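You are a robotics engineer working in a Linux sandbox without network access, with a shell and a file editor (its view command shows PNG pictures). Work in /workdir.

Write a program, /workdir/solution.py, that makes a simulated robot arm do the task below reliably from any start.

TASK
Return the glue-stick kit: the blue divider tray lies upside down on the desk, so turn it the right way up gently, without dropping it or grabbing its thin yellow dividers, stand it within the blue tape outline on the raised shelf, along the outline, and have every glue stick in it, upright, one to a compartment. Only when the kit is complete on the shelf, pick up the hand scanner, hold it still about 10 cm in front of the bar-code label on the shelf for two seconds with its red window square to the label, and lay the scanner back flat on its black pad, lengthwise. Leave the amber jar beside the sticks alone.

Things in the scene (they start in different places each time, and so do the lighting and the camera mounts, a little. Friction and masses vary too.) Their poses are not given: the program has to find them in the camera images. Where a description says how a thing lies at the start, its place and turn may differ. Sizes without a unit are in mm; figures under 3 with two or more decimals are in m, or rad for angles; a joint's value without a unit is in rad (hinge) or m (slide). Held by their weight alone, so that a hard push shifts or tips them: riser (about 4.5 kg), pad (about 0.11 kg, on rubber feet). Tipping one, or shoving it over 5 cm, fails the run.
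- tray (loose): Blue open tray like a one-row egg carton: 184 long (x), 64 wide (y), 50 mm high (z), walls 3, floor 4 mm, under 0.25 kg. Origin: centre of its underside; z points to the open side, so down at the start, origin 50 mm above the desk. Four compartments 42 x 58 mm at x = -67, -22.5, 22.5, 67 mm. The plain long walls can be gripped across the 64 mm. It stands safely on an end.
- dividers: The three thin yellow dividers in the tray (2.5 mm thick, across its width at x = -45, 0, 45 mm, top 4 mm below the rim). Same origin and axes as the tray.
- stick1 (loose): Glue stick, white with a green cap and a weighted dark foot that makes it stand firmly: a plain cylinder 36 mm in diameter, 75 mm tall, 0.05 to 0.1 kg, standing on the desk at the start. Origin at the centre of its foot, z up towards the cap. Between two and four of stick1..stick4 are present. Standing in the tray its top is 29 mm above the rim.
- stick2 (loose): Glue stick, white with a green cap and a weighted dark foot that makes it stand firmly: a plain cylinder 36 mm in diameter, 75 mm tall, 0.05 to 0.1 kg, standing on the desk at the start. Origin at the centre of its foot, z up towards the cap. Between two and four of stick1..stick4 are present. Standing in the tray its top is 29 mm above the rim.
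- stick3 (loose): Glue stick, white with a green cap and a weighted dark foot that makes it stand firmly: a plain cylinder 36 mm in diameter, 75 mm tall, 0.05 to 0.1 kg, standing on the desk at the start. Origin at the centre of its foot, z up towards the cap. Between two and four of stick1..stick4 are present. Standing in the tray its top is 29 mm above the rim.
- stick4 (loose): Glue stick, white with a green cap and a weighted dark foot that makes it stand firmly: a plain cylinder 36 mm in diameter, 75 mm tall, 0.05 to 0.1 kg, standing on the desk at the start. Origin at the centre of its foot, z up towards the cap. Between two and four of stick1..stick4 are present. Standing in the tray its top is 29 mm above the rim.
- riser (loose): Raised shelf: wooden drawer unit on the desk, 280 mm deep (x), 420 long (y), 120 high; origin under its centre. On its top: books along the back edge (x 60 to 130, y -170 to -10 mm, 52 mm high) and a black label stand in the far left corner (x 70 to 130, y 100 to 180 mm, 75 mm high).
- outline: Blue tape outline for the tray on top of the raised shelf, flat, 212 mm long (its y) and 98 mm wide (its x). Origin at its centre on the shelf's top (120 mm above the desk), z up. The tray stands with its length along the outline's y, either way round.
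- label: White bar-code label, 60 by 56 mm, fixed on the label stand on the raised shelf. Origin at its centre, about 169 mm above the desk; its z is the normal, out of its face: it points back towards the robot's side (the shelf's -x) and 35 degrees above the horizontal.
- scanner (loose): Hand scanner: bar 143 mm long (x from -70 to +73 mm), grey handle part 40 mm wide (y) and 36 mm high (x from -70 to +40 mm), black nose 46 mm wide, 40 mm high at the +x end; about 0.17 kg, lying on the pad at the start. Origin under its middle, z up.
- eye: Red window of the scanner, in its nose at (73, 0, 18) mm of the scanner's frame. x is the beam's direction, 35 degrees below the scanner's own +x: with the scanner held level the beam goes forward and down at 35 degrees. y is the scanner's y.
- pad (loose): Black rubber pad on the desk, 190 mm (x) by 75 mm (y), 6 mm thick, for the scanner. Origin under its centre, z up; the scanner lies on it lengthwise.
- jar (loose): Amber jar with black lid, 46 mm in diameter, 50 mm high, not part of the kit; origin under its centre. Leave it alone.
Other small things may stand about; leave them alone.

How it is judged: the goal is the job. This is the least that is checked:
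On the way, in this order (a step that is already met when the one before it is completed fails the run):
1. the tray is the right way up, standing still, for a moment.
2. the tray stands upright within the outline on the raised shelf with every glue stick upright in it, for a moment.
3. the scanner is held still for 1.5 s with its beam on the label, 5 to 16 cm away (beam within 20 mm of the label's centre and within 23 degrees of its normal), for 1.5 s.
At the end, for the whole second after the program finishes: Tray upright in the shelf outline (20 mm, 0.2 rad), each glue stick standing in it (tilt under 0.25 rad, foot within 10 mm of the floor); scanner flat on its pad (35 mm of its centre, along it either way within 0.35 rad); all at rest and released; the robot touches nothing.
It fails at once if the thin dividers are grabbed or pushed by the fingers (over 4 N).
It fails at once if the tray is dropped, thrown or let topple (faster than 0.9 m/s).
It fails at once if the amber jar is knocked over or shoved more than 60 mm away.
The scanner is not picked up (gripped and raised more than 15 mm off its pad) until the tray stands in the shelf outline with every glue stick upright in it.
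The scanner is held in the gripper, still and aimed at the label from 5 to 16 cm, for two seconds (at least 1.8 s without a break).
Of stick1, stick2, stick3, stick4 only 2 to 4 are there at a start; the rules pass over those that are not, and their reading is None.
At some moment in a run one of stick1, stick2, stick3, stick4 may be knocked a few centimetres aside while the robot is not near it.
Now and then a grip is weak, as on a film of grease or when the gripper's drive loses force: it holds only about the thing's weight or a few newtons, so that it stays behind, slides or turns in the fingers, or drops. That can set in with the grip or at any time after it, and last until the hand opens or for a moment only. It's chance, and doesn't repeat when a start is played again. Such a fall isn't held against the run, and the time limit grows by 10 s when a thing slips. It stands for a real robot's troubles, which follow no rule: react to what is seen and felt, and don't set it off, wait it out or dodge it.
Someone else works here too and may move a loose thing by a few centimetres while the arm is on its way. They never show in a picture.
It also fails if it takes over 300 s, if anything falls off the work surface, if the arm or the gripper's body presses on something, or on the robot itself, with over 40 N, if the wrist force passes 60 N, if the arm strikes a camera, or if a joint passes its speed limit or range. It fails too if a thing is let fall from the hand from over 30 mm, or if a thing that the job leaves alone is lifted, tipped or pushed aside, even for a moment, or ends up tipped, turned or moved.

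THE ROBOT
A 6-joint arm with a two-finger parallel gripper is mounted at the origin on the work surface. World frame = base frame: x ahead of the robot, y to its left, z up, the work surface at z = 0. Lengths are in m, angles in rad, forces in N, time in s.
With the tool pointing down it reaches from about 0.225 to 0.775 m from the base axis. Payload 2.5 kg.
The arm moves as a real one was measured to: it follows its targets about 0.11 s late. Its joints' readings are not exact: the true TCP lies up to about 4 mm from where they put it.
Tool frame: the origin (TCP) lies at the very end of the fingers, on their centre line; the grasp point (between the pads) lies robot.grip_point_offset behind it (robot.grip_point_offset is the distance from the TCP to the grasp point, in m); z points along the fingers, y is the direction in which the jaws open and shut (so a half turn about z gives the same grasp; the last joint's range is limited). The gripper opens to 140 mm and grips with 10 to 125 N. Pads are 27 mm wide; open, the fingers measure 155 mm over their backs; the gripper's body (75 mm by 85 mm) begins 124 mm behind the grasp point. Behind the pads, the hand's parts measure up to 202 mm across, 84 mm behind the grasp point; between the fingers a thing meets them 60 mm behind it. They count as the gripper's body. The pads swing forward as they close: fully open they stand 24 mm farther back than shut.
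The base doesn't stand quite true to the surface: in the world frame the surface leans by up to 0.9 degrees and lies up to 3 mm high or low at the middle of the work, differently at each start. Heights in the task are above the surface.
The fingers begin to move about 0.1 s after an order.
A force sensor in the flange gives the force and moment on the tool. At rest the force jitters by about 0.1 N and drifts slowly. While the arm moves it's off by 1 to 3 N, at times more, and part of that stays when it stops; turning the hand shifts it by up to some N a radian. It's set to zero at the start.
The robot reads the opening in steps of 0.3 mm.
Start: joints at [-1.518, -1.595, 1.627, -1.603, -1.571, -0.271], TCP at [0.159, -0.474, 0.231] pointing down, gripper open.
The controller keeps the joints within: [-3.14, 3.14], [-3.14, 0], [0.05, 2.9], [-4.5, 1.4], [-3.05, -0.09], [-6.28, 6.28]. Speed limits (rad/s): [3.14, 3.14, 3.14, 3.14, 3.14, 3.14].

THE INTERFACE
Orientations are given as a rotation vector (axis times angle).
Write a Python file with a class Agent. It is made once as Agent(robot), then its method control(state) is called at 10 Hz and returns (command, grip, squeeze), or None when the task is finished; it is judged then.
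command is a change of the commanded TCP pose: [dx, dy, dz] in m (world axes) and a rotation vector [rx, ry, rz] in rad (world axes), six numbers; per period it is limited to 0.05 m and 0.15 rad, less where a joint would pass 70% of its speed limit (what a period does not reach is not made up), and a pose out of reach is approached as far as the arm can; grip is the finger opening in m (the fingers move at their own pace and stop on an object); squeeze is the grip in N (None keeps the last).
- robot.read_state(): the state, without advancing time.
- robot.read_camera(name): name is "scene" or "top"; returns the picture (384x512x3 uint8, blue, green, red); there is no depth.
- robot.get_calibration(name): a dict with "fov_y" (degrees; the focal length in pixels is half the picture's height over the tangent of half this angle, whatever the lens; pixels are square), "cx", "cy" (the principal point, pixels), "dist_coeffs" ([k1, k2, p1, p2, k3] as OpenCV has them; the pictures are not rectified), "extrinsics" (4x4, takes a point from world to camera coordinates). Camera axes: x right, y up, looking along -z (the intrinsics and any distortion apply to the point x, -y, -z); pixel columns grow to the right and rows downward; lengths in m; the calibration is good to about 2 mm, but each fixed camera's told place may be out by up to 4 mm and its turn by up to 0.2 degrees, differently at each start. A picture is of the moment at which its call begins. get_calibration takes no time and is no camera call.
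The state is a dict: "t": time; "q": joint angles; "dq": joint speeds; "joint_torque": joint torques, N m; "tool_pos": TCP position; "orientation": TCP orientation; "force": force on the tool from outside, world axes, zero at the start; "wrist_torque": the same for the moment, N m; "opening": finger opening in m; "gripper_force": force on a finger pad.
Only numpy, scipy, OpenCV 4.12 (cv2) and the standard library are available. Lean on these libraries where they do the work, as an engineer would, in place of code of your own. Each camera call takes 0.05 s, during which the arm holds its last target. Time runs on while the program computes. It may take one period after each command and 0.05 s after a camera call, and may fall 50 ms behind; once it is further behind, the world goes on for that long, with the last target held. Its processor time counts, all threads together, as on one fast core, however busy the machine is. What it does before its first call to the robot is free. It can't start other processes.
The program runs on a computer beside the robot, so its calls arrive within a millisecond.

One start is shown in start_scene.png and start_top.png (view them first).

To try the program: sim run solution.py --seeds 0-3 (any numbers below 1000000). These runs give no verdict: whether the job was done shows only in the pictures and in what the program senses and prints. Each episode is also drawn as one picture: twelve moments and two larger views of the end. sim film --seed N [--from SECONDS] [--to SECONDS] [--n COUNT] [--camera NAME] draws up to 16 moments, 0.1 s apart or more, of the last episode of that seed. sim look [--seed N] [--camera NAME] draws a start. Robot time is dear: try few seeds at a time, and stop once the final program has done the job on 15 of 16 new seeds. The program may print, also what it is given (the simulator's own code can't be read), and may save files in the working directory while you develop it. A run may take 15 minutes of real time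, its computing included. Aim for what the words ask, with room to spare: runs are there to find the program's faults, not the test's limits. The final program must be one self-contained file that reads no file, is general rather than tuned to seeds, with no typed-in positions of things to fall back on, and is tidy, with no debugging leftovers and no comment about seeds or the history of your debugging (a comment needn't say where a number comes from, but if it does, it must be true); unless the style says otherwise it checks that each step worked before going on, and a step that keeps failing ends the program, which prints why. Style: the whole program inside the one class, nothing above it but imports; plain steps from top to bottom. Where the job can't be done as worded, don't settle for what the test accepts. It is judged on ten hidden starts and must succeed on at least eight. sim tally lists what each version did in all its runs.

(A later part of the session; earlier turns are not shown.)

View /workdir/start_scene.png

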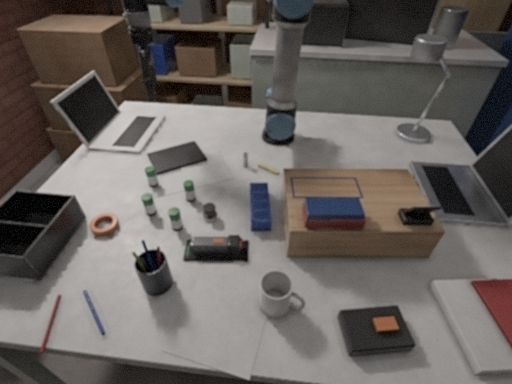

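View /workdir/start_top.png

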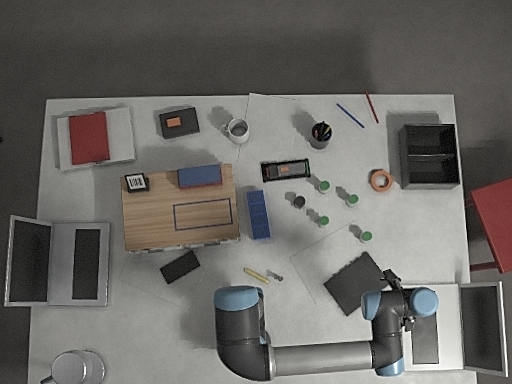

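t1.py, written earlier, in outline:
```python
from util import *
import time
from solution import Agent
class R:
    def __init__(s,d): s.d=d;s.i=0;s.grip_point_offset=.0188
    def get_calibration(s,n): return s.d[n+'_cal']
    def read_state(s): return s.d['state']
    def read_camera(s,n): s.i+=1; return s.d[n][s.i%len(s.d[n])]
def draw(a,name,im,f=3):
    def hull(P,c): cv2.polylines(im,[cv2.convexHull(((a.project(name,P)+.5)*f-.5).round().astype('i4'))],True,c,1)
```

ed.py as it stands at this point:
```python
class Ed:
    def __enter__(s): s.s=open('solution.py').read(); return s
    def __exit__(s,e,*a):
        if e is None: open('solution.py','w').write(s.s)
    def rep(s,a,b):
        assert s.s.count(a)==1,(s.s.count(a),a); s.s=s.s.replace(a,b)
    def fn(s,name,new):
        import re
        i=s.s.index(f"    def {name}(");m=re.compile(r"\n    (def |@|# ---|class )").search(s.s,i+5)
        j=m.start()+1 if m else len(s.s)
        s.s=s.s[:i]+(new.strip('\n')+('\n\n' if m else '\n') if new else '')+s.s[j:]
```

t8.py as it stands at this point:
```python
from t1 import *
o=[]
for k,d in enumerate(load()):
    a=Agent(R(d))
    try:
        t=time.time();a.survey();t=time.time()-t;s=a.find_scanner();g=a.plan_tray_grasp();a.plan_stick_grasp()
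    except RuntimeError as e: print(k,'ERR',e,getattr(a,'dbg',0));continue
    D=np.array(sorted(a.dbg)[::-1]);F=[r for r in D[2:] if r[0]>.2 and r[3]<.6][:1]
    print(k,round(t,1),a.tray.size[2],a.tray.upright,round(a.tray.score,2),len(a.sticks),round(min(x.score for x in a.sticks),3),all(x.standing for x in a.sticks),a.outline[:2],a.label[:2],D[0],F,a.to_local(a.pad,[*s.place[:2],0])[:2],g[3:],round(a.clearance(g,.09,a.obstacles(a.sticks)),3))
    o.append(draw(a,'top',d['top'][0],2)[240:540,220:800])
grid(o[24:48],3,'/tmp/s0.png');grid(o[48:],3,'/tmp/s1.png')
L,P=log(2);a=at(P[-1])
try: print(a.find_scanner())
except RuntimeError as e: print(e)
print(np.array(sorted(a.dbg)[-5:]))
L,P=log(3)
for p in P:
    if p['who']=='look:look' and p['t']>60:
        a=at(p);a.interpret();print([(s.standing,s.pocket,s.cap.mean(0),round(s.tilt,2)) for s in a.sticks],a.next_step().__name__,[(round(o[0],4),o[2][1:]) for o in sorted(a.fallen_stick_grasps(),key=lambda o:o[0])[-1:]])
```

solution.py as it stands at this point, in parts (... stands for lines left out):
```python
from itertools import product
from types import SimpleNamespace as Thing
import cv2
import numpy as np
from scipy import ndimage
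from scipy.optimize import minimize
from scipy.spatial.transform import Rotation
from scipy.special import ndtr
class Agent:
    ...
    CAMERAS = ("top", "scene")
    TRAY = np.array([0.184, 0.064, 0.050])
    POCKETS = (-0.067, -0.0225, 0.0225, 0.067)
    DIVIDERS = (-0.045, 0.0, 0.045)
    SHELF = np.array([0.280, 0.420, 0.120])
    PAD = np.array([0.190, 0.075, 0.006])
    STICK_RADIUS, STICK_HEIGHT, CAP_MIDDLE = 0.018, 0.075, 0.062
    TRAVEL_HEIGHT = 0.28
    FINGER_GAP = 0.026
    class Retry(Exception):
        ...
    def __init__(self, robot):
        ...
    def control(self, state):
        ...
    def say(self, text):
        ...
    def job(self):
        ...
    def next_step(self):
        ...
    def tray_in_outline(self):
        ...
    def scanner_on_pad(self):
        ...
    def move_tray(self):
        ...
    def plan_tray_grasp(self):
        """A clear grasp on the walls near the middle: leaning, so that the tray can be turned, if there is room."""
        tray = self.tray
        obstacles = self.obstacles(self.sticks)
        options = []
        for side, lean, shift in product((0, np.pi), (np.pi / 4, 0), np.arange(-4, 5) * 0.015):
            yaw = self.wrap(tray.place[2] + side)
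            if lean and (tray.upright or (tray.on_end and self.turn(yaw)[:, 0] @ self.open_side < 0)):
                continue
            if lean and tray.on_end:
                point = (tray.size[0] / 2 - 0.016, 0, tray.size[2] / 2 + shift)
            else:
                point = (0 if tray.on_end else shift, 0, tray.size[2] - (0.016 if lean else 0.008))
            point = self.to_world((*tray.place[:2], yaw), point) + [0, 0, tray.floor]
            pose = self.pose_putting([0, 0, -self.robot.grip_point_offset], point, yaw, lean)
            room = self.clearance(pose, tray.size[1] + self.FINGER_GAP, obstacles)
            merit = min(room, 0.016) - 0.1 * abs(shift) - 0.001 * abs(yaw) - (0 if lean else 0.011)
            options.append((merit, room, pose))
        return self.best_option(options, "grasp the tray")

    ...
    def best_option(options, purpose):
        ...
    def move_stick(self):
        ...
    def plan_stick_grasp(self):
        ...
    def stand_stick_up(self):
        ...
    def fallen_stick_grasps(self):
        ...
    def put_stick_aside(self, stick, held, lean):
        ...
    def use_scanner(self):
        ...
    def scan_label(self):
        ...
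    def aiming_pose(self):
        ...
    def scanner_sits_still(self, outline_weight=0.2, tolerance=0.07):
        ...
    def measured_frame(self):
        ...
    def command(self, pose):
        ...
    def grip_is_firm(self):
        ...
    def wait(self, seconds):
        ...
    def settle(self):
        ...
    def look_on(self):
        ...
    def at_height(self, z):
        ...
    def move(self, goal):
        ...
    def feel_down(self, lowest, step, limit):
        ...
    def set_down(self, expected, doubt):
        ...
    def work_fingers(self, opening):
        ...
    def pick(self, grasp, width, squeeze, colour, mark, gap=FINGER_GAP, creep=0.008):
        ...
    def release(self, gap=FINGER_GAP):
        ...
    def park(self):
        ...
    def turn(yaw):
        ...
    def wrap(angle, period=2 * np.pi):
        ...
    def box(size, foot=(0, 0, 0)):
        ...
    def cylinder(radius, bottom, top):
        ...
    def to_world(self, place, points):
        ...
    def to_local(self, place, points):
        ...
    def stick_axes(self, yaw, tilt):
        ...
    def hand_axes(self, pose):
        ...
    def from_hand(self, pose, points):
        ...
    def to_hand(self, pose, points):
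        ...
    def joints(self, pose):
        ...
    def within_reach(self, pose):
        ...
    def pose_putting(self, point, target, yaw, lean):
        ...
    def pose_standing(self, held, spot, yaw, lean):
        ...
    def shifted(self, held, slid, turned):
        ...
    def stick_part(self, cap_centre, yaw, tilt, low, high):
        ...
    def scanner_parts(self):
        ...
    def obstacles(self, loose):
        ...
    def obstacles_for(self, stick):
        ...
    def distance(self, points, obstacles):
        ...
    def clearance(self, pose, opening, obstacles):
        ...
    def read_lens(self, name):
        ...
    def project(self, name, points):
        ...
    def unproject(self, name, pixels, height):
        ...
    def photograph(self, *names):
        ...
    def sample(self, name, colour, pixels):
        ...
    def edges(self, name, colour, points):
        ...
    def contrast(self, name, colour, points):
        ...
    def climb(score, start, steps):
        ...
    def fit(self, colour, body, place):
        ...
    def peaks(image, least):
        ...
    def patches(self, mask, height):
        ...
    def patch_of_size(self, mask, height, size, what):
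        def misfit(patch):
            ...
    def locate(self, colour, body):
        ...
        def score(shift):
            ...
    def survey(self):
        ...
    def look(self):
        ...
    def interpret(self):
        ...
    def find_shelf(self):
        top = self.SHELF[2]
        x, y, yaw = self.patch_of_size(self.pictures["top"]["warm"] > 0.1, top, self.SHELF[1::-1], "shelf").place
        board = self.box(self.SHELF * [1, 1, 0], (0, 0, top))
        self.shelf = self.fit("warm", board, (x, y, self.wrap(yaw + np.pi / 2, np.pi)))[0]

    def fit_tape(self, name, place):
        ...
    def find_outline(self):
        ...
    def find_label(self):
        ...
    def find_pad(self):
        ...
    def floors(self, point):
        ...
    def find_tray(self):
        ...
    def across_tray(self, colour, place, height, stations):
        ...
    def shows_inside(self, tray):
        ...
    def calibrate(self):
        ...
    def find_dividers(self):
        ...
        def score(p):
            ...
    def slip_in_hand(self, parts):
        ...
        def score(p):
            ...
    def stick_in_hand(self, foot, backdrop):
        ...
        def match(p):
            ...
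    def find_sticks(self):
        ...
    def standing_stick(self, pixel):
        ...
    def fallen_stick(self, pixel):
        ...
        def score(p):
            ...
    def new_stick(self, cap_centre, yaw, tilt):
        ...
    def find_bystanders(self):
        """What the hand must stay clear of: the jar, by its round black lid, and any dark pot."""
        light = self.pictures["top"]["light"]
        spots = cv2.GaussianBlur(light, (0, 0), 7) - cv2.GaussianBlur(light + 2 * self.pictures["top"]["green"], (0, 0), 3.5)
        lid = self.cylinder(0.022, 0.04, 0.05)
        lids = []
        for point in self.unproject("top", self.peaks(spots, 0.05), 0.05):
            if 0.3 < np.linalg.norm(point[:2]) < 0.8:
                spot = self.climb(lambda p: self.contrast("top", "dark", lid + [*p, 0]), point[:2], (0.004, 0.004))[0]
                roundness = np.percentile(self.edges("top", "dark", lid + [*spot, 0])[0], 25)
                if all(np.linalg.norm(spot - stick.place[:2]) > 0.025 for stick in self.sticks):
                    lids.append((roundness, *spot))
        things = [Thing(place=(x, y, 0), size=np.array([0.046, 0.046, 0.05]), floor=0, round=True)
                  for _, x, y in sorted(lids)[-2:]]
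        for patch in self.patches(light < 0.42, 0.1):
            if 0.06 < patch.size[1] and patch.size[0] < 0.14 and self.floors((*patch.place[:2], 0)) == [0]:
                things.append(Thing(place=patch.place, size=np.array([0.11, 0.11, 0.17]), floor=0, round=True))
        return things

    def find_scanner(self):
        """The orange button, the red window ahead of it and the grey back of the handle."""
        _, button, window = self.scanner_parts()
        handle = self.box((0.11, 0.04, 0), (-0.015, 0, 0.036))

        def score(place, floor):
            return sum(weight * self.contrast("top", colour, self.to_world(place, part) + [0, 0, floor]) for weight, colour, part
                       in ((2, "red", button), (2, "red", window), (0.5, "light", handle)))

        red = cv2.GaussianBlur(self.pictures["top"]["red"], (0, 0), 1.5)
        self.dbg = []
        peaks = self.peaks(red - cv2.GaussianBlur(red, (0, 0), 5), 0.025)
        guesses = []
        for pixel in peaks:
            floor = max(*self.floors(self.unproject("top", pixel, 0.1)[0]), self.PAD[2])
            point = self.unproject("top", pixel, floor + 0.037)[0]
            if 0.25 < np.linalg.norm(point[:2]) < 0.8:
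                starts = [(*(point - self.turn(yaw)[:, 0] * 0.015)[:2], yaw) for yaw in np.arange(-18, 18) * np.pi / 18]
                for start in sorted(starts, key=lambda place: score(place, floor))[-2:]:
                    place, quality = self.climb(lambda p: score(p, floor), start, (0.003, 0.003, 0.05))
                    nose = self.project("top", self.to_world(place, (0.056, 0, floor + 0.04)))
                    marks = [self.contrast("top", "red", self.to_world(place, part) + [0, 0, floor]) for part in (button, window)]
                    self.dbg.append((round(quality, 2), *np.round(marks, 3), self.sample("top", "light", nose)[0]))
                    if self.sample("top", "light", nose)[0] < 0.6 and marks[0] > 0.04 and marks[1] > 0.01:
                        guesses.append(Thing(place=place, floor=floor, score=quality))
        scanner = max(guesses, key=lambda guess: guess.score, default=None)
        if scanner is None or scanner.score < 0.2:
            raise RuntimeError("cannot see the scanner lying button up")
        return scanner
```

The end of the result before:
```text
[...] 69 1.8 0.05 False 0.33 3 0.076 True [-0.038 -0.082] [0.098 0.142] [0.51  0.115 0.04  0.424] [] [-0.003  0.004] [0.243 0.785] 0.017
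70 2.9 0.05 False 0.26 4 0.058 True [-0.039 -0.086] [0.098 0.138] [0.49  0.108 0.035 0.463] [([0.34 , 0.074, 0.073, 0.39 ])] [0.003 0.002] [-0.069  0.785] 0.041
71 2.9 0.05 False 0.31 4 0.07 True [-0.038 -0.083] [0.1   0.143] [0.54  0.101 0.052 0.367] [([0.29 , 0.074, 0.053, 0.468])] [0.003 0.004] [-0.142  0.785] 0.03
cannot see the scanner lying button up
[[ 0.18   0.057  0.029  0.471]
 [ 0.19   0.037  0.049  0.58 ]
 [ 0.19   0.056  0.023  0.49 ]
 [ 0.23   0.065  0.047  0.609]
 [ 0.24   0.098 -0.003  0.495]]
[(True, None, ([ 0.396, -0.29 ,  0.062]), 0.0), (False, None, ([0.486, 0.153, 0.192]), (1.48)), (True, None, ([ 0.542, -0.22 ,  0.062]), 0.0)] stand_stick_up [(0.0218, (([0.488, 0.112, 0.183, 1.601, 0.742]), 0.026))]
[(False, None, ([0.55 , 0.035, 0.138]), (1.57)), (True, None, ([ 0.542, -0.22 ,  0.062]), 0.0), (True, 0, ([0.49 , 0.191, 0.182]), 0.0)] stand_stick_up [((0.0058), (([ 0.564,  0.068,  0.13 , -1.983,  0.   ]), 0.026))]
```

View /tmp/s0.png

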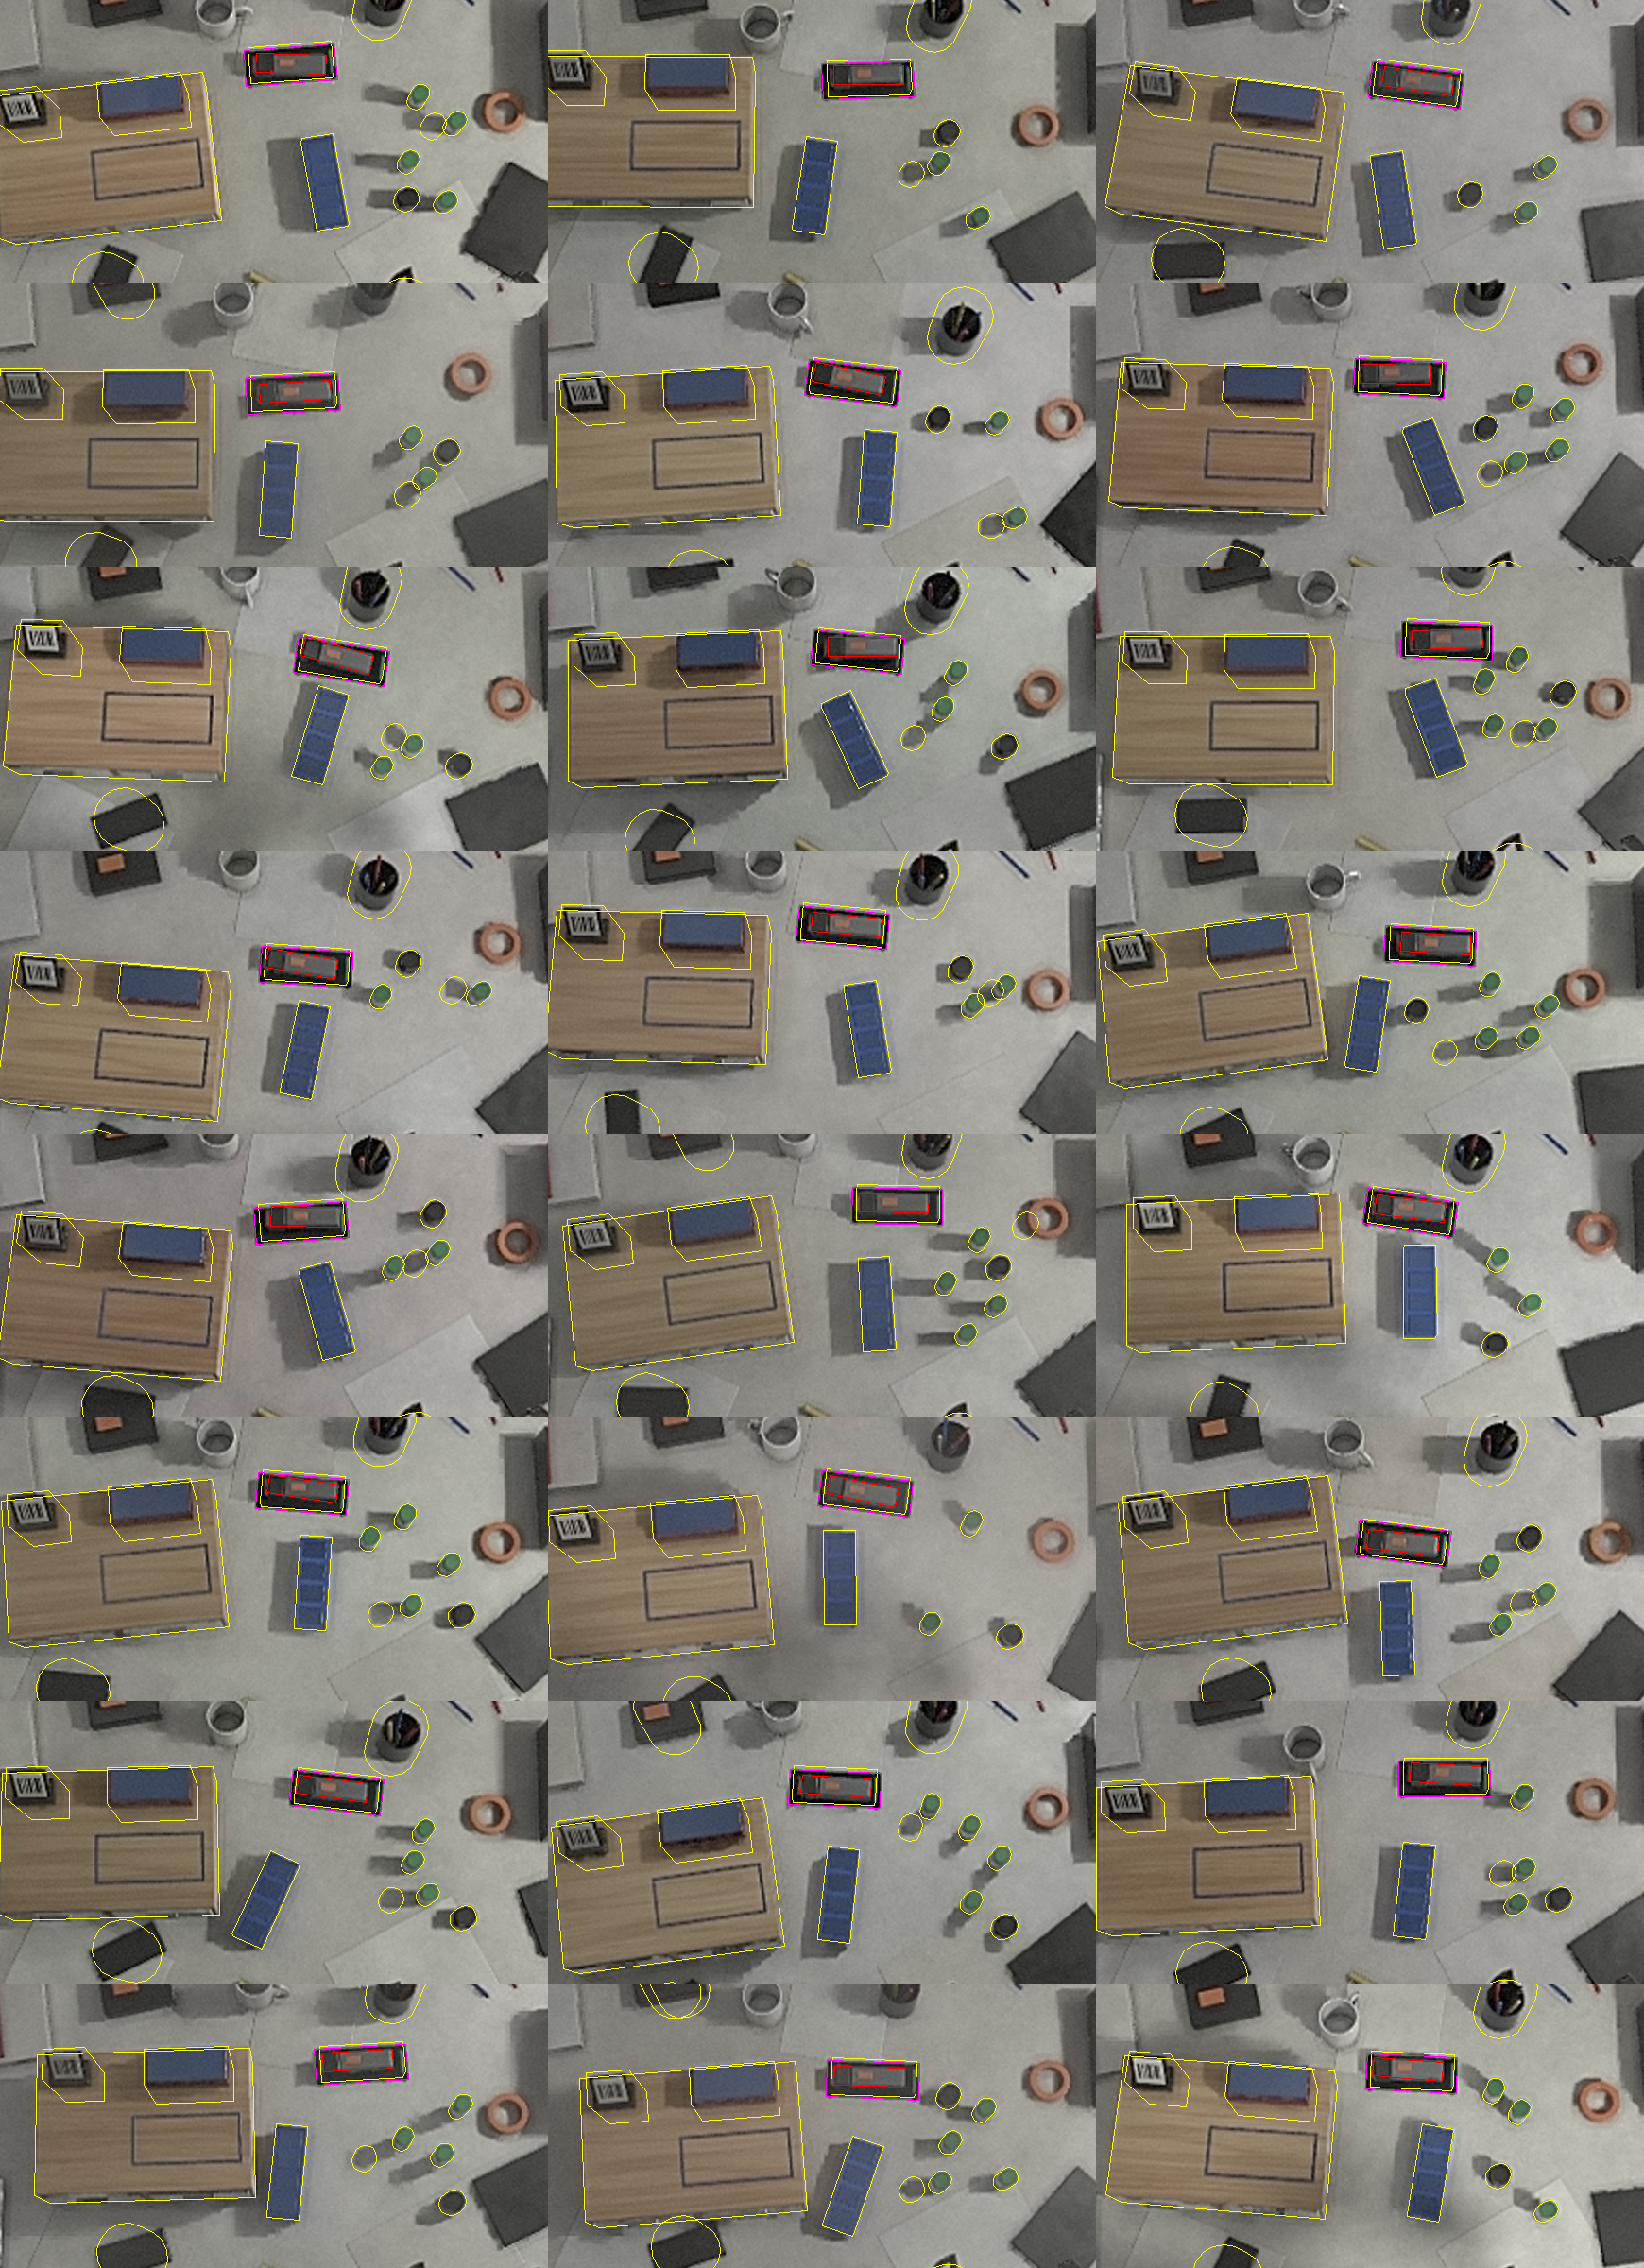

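```bash
cd /workdir; cat > t9.py <<'E'
from t1 import *
D=load()
a=Agent(R(D[56]));a.photograph('top','scene');m=a.pictures['top']['warm']
print([(p.size,p.area) for p in a.patches(m>.1,.12)])
o=[cv2.resize(D[56]['top'][0],None,fx=1.5,fy=1.5),cv2.resize(cv2.cvtColor(np.clip(m*600,0,255).astype('u1'),cv2.COLOR_GRAY2BGR),None,fx=1.5,fy=1.5)]
for k in (58,3):
    a=Agent(R(D[k]));a.survey();im=cv2.resize(D[k]['top'][0],None,fx=3,fy=3)
    G=[];c=a.climb
    def cl(f,s,st):
        r=c(f,s,st);G.append(r);return r
    a.climb=cl;a.find_scanner()
    for p,q in G:
        if q>.22: cv2.polylines(im,[cv2.convexHull(((a.project('top',a.to_world(p,a.box((.143,.04,0),(.0015,0,.042))))+.5)*3-.5).round().astype('i4'))],True,(0,255,255),1)
    o.append(im[300:876,450:1218])
grid(o,2)
bad=n=0;rooms=[]
for k,d in enumerate(D):
    if k==56: continue
    a=Agent(R(d));a.pad=None;a.survey();p0=a.tray.place.copy()
    for th in np.arange(8)*np.pi/4:
        a.tray.place=p0+[.025*np.cos(th),.025*np.sin(th),0]
        pts=a.to_world(a.tray.place,[(x,y,.01) for x in np.linspace(-.092,.092,12) for y in(-.032,.032)])
        if a.distance(pts,a.obstacles(a.sticks))<.008: continue
        n+=1
        try: g=a.plan_tray_grasp();rooms.append((a.clearance(g,.09,a.obstacles(a.sticks)),g[4]))
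        except RuntimeError: bad+=1;print('none',k,round(th,1),round(a.distance(pts,a.obstacles([])[:1]),3))
rooms=np.array(rooms);print(n,bad,(rooms[:,0]<.006).sum(),(rooms[:,1]==0).sum())
E
python3 t9.py
```

View /tmp/a.png

```text
[(array([0.064, 0.036]), 0.0006740684487318571), (array([0.099, 0.021]), 0.0017247055260123396), (array([0.062, 0.014]), 0.0003105529513696137), (array([0.048, 0.015]), 0.0005552599081728449), (array([0.027, 0.023]), 0.00042769267908138175), (array([0.043, 0.022]), 0.0005946466587958277), (array([0.018, 0.014]), 0.00021227019791325574), (array([0.024, 0.018]), 0.00039197119363088007), (array([0.039, 0.034]), 0.0010619566928600221), (array([0.095, 0.088]), 0.006488955227101911), (array([0.03 , 0.023]), 0.0005379474978104426), (array([0.058, 0.044]), 0.002048987642320199), (array([0.611, 0.459]), 0.13037628377973343)]
none 45 0.0 0.023
none 58 1.6 0.031
563 2 6 12
```

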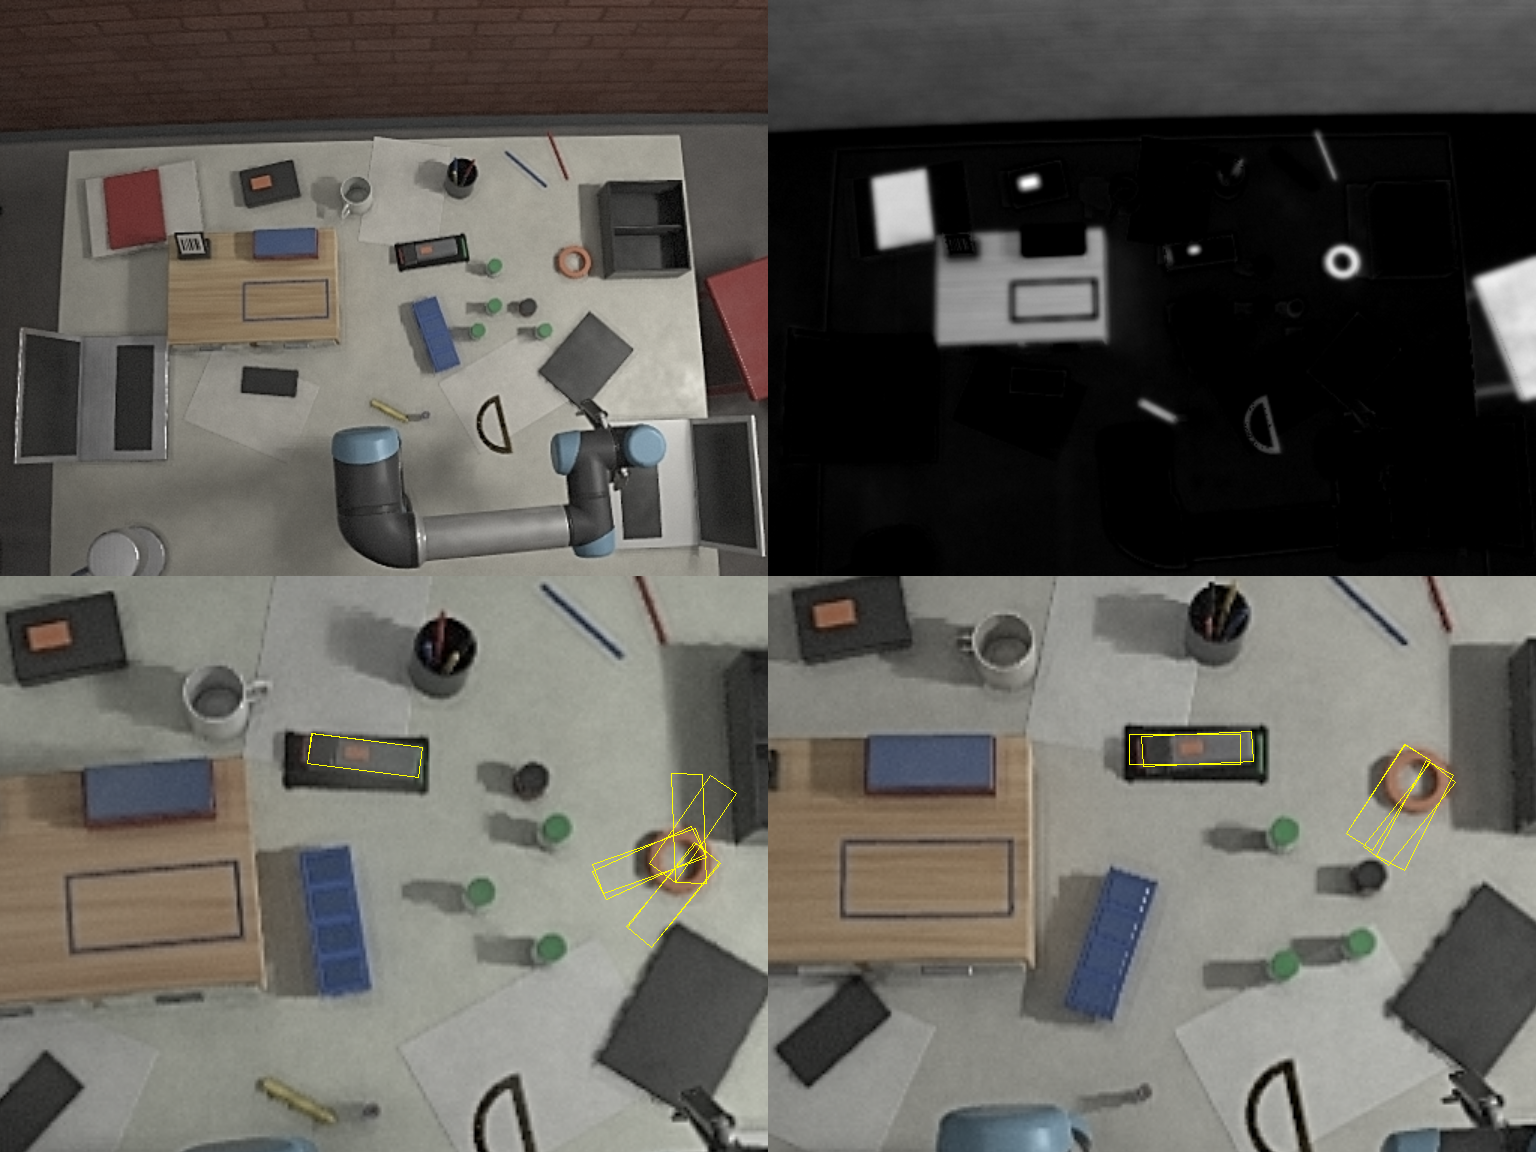

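```bash
cd /workdir; python3 - <<'E'
from ed import Ed
with Ed() as e:
    e.rep('''        x, y, yaw = self.patch_of_size(self.pictures["top"]["warm"] > 0.1, top,''','''        warm, blue = self.pictures["top"]["warm"], self.pictures["top"]["blue"]
        wood = (warm > 0.1) & (blue < -0.22 * warm)
        x, y, yaw = self.patch_of_size(wood, top,''')
    i=e.s.index("                    nose = self.project(");j=e.s.index("        scanner = max(guesses")
    e.s=e.s[:i]+'''                    sides = self.edges("top", "red", self.to_world(place, button) + [0, 0, floor])
                    self.dbg.append((round(quality, 2), sides[0][sides[1] > 1].min(), 0, 0))
                    if sides[0][sides[1] > 1].min() > 0.045:
                        guesses.append(Thing(place=place, floor=floor, score=quality))
'''+e.s[j:]
    e.rep("scanner.score < 0.2","scanner.score < 0.26")
    e.rep("np.arange(-4, 5) * 0.015","np.arange(-5, 6) * 0.015")
    e.rep("options.append((merit, room, pose))","options.append((merit, room + 0.005, pose))")
    e.rep("- (0 if lean else 0.011)","- (0 if lean else 0.009)")
    e.rep("for _, x, y in sorted(lids)[-2:]]","for roundness, x, y in lids if roundness > 0.75 * max(lids)[0]]")
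    e.rep("if 0.06 < patch.size[1] and patch.size[0] < 0.14 and","if 0.06 < patch.size[1] and patch.size[0] < min(0.14, 1.7 * patch.size[1]) and")
E
sed -i 's/if r\[0\]>.2 and r\[3\]<.6/if r[0]>.2 and r[1]>.03/' t8.py; python3 t8.py | sed 's/np.float64//g;s/array//g' | awk '{$3=$4=$5="";print}' | cut -c1-160
```

```text
0 2.3    4 0.065 True [-0.036 -0.085] [0.101 0.142] [0.5 0.097 0. 0. ] [] [-0.006 0.003] [0.429 0.785] 0.049
1 2.4    3 0.063 True [-0.037 -0.083] [0.103 0.141] [0.49 0.074 0. 0. ] [] [-0.003 0.007] [-0.083 0.785] 0.053
2 1.9    3 0.07 True [-0.038 -0.084] [0.103 0.142] [0.46 0.089 0. 0. ] [([0.25 , 0.038, 0. , 0. ])] [-0.003 0.005] [-0.29 0.785] 0.044
3 2.8    3 0.091 True [-0.038 -0.083] [0.099 0.142] [0.55 0.101 0. 0. ] [] [-0.001 0.004] [-0.308 0.785] 0.035
4 1.6    3 0.042 True [-0.037 -0.083] [0.098 0.144] [0.48 0.119 0. 0. ] [] [-0.012 0. ] [0.407 0.785] 0.016
5 2.0    4 0.068 True [-0.039 -0.083] [0.1 0.14] [0.45 0.088 0. 0. ] [([0.31 , 0.035, 0. , 0. ])] [-0.004 0. ] [-0.302 0.785] 0.055
6 2.6    3 0.075 True [-0.038 -0.084] [0.099 0.143] [0.46 0.091 0. 0. ] [] [0.009 0.001] [0.239 0.785] 0.053
7 1.6    4 0.089 True [-0.036 -0.085] [0.102 0.141] [0.43 0.084 0. 0. ] [] [0.005 0.004] [-0.092 0.785] 0.037
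8 2.0    4 0.074 True [-0.038 -0.086] [0.1 0.14] [0.44 0.091 0. 0. ] [] [-0.005 -0. ] [-0.117 0.785] 0.017
9 2.8    2 0.075 True [-0.037 -0.085] [0.099 0.141] [0.58 0.124 0. 0. ] [([0.31 , 0.038, 0. , 0. ])] [-0.012 0.005] [-2.765 0.785] 0.03
10 2.0    2 0.059 True [-0.037 -0.084] [0.102 0.141] [0.47 0.1 0. 0. ] [] [-0.007 0.002] [0.364 0.785] 0.066
11 2.4    2 0.044 True [-0.039 -0.081] [0.099 0.143] [0.47 0.092 0. 0. ] [([0.27 , 0.039, 0. , 0. ])] [-0.011 0.004] [2.793 0.785] 0.073
12 2.1    2 0.077 True [-0.039 -0.084] [0.099 0.14 ] [0.5 0.121 0. 0. ] [] [-0.009 0.003] [0.113 0.785] 0.016
13 2.2    4 0.067 True [-0.038 -0.083] [0.1 0.142] [0.44 0.084 0. 0. ] [] [-0.004 0.001] [0.19 0.785] 0.016
14 3.0    4 0.06 True [-0.037 -0.084] [0.1 0.141] [0.6 0.108 0. 0. ] [([0.32 , 0.032, 0. , 0. ])] [0.004 0.005] [0.202 0.785] 0.015
15 2.2    4 0.043 True [-0.038 -0.082] [0.102 0.144] [0.48 0.096 0. 0. ] [([0.27 , 0.033, 0. , 0. ])] [-0.011 0.004] [-0.215 0.785] 0.036
16 2.3    3 0.024 True [-0.036 -0.083] [0.101 0.142] [0.56 0.114 0. 0. ] [([0.34 , 0.036, 0. , 0. ])] [-0.009 0.005] [-2.824 0.785] 0.059
17 1.4    3 0.078 True [-0.037 -0.084] [0.102 0.141] [0.41 0.097 0. 0. ] [] [-0.009 0.006] [0.097 0.785] 0.047
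18 2.5    4 0.069 True [-0.039 -0.084] [0.1 0.141] [0.56 0.105 0. 0. ] [] [0.009 0.009] [0.068 0.785] 0.03
19 1.9    3 0.065 True [-0.039 -0.082] [0.099 0.144] [0.5 0.1 0. 0. ] [] [-0.003 0.003] [0.036 0.785] 0.047
20 1.6    2 0.086 True [-0.038 -0.084] [0.098 0.143] [0.35 0.082 0. 0. ] [] [-0.002 -0. ] [0.436 0.785] 0.037
21 2.1    4 0.069 True [-0.038 -0.086] [0.098 0.142] [0.41 0.097 0. 0. ] [] [0.006 0.001] [0.364 0.785] 0.026
22 1.9    4 0.082 True [-0.035 -0.085] [0.101 0.14 ] [0.42 0.084 0. 0. ] [] [-0.003 0.001] [0.244 0.785] 0.048
23 1.9    3 0.077 True [-0.037 -0.084] [0.1 0.142] [0.58 0.124 0. 0. ] [] [-0.01 0.005] [0.219 0.785] 0.068
24 2.6    4 0.089 True [-0.039 -0.086] [0.098 0.14 ] [0.52 0.095 0. 0. ] [] [-0.001 0.008] [0.152 0.785] 0.078
25 2.2    2 0.078 True [-0.037 -0.085] [0.1 0.141] [0.39 0.106 0. 0. ] [([0.29 , 0.091, 0. , 0. ])] [ 0. -0.001] [-0.123 0.785] 0.054
26 1.8    2 0.078 True [-0.039 -0.083] [0.101 0.142] [0.41 0.089 0. 0. ] [] [-0.003 0.002] [0.161 0.785] 0.02
27 1.6    2 0.094 True [-0.038 -0.082] [0.1 0.141] [0.42 0.09 0. 0. ] [([0.23 , 0.031, 0. , 0. ])] [-0.005 0.003] [-0.052 0.785] 0.052
28 1.9    2 0.069 True [-0.039 -0.084] [0.099 0.14 ] [0.52 0.099 0. 0. ] [] [0.007 0.002] [-0.051 0.785] 0.037
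29 2.5    4 0.07 True [-0.038 -0.082] [0.1 0.143] [0.42 0.082 0. 0. ] [([0.28 , 0.031, 0. , 0. ])] [0.007 0. ] [0.331 0.785] 0.03
30 2.5    2 0.075 True [-0.037 -0.083] [0.101 0.142] [0.52 0.099 0. 0. ] [([0.29 , 0.042, 0. , 0. ])] [ 0.01 -0.001] [-0.278 0.785] 0.022
31 2.5    2 0.084 True [-0.037 -0.084] [0.1 0.139] [0.43 0.1 0. 0. ] [([0.26 , 0.042, 0. , 0. ])] [-0.009 -0.002] [0.44 0.785] 0.026
32 2.4    4 0.066 True [-0.039 -0.084] [0.098 0.143] [0.53 0.09 0. 0. ] [] [-0.001 0.007] [0.328 0.785] 0.03
33 2.4    2 0.064 True [-0.04 -0.081] [0.098 0.143] [0.5 0.092 0. 0. ] [] [0.009 0.003] [-0.236 0.785] 0.041
34 2.2    2 0.073 True [-0.038 -0.084] [0.1 0.142] [0.51 0.105 0. 0. ] [] [-0.01 0.004] [0.18 0.785] 0.055
35 2.4    4 0.076 True [-0.038 -0.085] [0.101 0.139] [0.53 0.113 0. 0. ] [([0.28 , 0.035, 0. , 0. ])] [-0.01 0.003] [-0.148 0.785] 0.013
36 3.0    2 0.057 True [-0.038 -0.084] [0.101 0.14 ] [0.48 0.12 0. 0. ] [([0.27 , 0.033, 0. , 0. ])] [-0.011 -0.002] [0.243 0.785] 0.04
37 1.6    4 0.072 True [-0.039 -0.086] [0.099 0.141] [0.5 0.1 0. 0. ] [] [0.007 0.004] [0.055 0.785] 0.048
38 2.7    2 0.074 True [-0.037 -0.084] [0.101 0.139] [0.49 0.099 0. 0. ] [([0.27 , 0.038, 0. , 0. ])] [0.001 0.002] [0.01 0.785] 0.026
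39 2.5    4 0.076 True [-0.038 -0.083] [0.101 0.141] [0.4 0.111 0. 0. ] [([0.28 , 0.035, 0. , 0. ])] [-0.001 -0.001] [-0.077 0.785] 0.019
40 2.0    2 0.049 True [-0.036 -0.084] [0.101 0.141] [0.42 0.101 0. 0. ] [] [0.006 0.007] [0.035 0.785] 0.048
41 1.8    3 0.078 True [-0.038 -0.085] [0.102 0.139] [0.51 0.095 0. 0. ] [] [-0.001 0.005] [0.008 0.785] 0.025
42 1.7    3 0.053 True [-0.039 -0.085] [0.1 0.142] [0.53 0.089 0. 0. ] [] [0.01 0.002] [-0.405 0.785] 0.039
43 1.7    4 0.089 True [-0.037 -0.085] [0.101 0.141] [0.53 0.092 0. 0. ] [([0.24 , 0.035, 0. , 0. ])] [-0.005 0.006] [-0.127 0.785] 0.057
44 2.2    3 0.069 True [-0.04 -0.084] [0.098 0.138] [0.44 0.088 0. 0. ] [([0.24 , 0.032, 0. , 0. ])] [-0.001 0. ] [-0.117 0.785] 0.058
45 1.9    3 0.093 True [-0.037 -0.085] [0.101 0.139] [0.47 0.102 0. 0. ] [] [0.008 0.002] [-0.11 0.785] 0.003
46 2.2    4 0.076 True [-0.038 -0.084] [0.099 0.14 ] [0.47 0.101 0. 0. ] [] [0.007 0.002] [-0.339 0.785] 0.018
47 2.0    3 0.037 True [-0.036 -0.084] [0.099 0.143] [0.6 0.095 0. 0. ] [([0.32 , 0.036, 0. , 0. ])] [0.007 0.002] [-0.198 0.785] 0.039
48 2.7    4 0.075 True [-0.037 -0.083] [0.101 0.142] [0.49 0.099 0. 0. ] [([0.28 , 0.034, 0. , 0. ])] [ 0.009 -0. ] [0.081 0.785] 0.044
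49 2.4    4 0.054 True [-0.038 -0.084] [0.1 0.142] [0.47 0.102 0. 0. ] [([0.29 , 0.033, 0. , 0. ])] [0.005 0.002] [-0.244 0.785] 0.03
50 1.7    3 0.064 True [-0.037 -0.083] [0.1 0.142] [0.54 0.077 0. 0. ] [] [0.007 0.004] [-0.136 0.785] 0.05
51 2.1    3 0.041 True [-0.037 -0.084] [0.102 0.142] [0.41 0.077 0. 0. ] [] [0.008 0.002] [0.285 0.785] 0.017
52 1.6    2 0.084 True [-0.036 -0.086] [0.103 0.14 ] [0.55 0.105 0. 0. ] [] [-0.009 0.004] [-0.129 0.785] 0.021
53 2.2    3 0.093 True [-0.037 -0.084] [0.102 0.141] [0.51 0.095 0. 0. ] [] [0.007 0.003] [0.31 0.785] 0.056
54 1.9    2 0.073 True [-0.038 -0.085] [0.101 0.141] [0.54 0.117 0. 0. ] [([0.31, 0.03, 0. , 0. ])] [ 0.002 -0.001] [0.01 0.785] 0.04
55 2.4    4 0.063 True [-0.037 -0.084] [0.1 0.141] [0.48 0.09 0. 0. ] [([0.29 , 0.031, 0. , 0. ])] [-0.004 0.007] [0.265 0.785] 0.066
56 2.2    4 0.082 True [-0.037 -0.084] [0.101 0.141] [0.55 0.107 0. 0. ] [([0.26 , 0.032, 0. , 0. ])] [0.007 0.003] [0.308 0.785] 0.028
57 1.8    2 0.075 True [-0.035 -0.085] [0.102 0.141] [0.43 0.115 0. 0. ] [] [-0.009 0.002] [0.336 0.785] 0.046
58 2.5    3 0.077 True [-0.038 -0.085] [0.1 0.139] [0.35 0.087 0. 0. ] [] [-0.012 0. ] [-2.997 0.785] 0.018
59 1.9    2 0.057 True [-0.037 -0.084] [0.099 0.141] [0.49 0.096 0. 0. ] [([0.26 , 0.038, 0. , 0. ])] [0.003 0.007] [0.022 0.785] 0.064
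60 1.5    2 0.084 True [-0.039 -0.085] [0.1 0.14] [0.54 0.103 0. 0. ] [] [-0.008 0.002] [-0.262 0.785] 0.015
61 3.1    4 0.06 True [-0.037 -0.083] [0.103 0.141] [0.57 0.098 0. 0. ] [] [0.006 0.003] [-0.142 0.785] 0.018
62 1.4    3 0.073 True [-0.037 -0.085] [0.099 0.14 ] [0.35 0.08 0. 0. ] [] [-0.007 0. ] [-0.303 0.785] 0.039
63 1.7    3 0.085 True [-0.037 -0.087] [0.099 0.14 ] [0.44 0.084 0. 0. ] [([0.27, 0.03, 0. , 0. ])] [-0.003 0.004] [0.399 0.785] 0.015
64 2.6    4 0.055 True [-0.039 -0.083] [0.099 0.141] [0.51 0.111 0. 0. ] [([0.27 , 0.033, 0. , 0. ])] [0.007 0.001] [0.114 0.785] 0.047
65 1.7    2 0.077 True [-0.039 -0.087] [0.099 0.139] [0.44 0.096 0. 0. ] [] [ 0.004 -0.003] [-0.197 0.785] 0.042
66 2.4    3 0.07 True [-0.039 -0.085] [0.1 0.141] [0.43 0.091 0. 0. ] [([0.25, 0.03, 0. , 0. ])] [-0.007 0.004] [-0.226 0.785] 0.045
67 1.9    3 0.074 True [-0.035 -0.085] [0.105 0.14 ] [0.42 0.086 0. 0. ] [] [-0.005 0.005] [-0.348 0.785] 0.016
68 2.5    2 0.068 True [-0.036 -0.085] [0.101 0.141] [0.46 0.094 0. 0. ] [([0.24 , 0.038, 0. , 0. ])] [-0.003 0.006] [0.162 0.785] 0.032
69 1.6    3 0.076 True [-0.038 -0.082] [0.098 0.142] [0.51 0.094 0. 0. ] [] [-0.003 0.004] [0.243 0.785] 0.017
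70 2.9    4 0.058 True [-0.039 -0.086] [0.098 0.138] [0.49 0.096 0. 0. ] [] [0.003 0.002] [-0.069 0.785] 0.067
71 2.7    4 0.07 True [-0.038 -0.083] [0.1 0.143] [0.54 0.082 0. 0. ] [([0.29 , 0.031, 0. , 0. ])] [0.003 0.004] [-0.142 0.785] 0.03
cannot see    button up
[[ 0.18    ]
[ 0.19    ]
[ 0.19    ]
[ 0.23    ]
[ 0.24    ]]
[(True, None,    , 0.062]), 0.0), (False, None, ([0.486, 0.153, 0.192]), (1.48)), (True, None, ([ 0.542, -0.22 , 0.062]), 0.0)] stand_stick_up [(0.0218, (([0.48
[(False, None,    0.138]), (1.57)), (True, None, ([ 0.542, -0.22 , 0.062]), 0.0), (True, 0, ([0.49 , 0.191, 0.182]), 0.0)] stand_stick_up [((0.0058), (([ 0.564,
```

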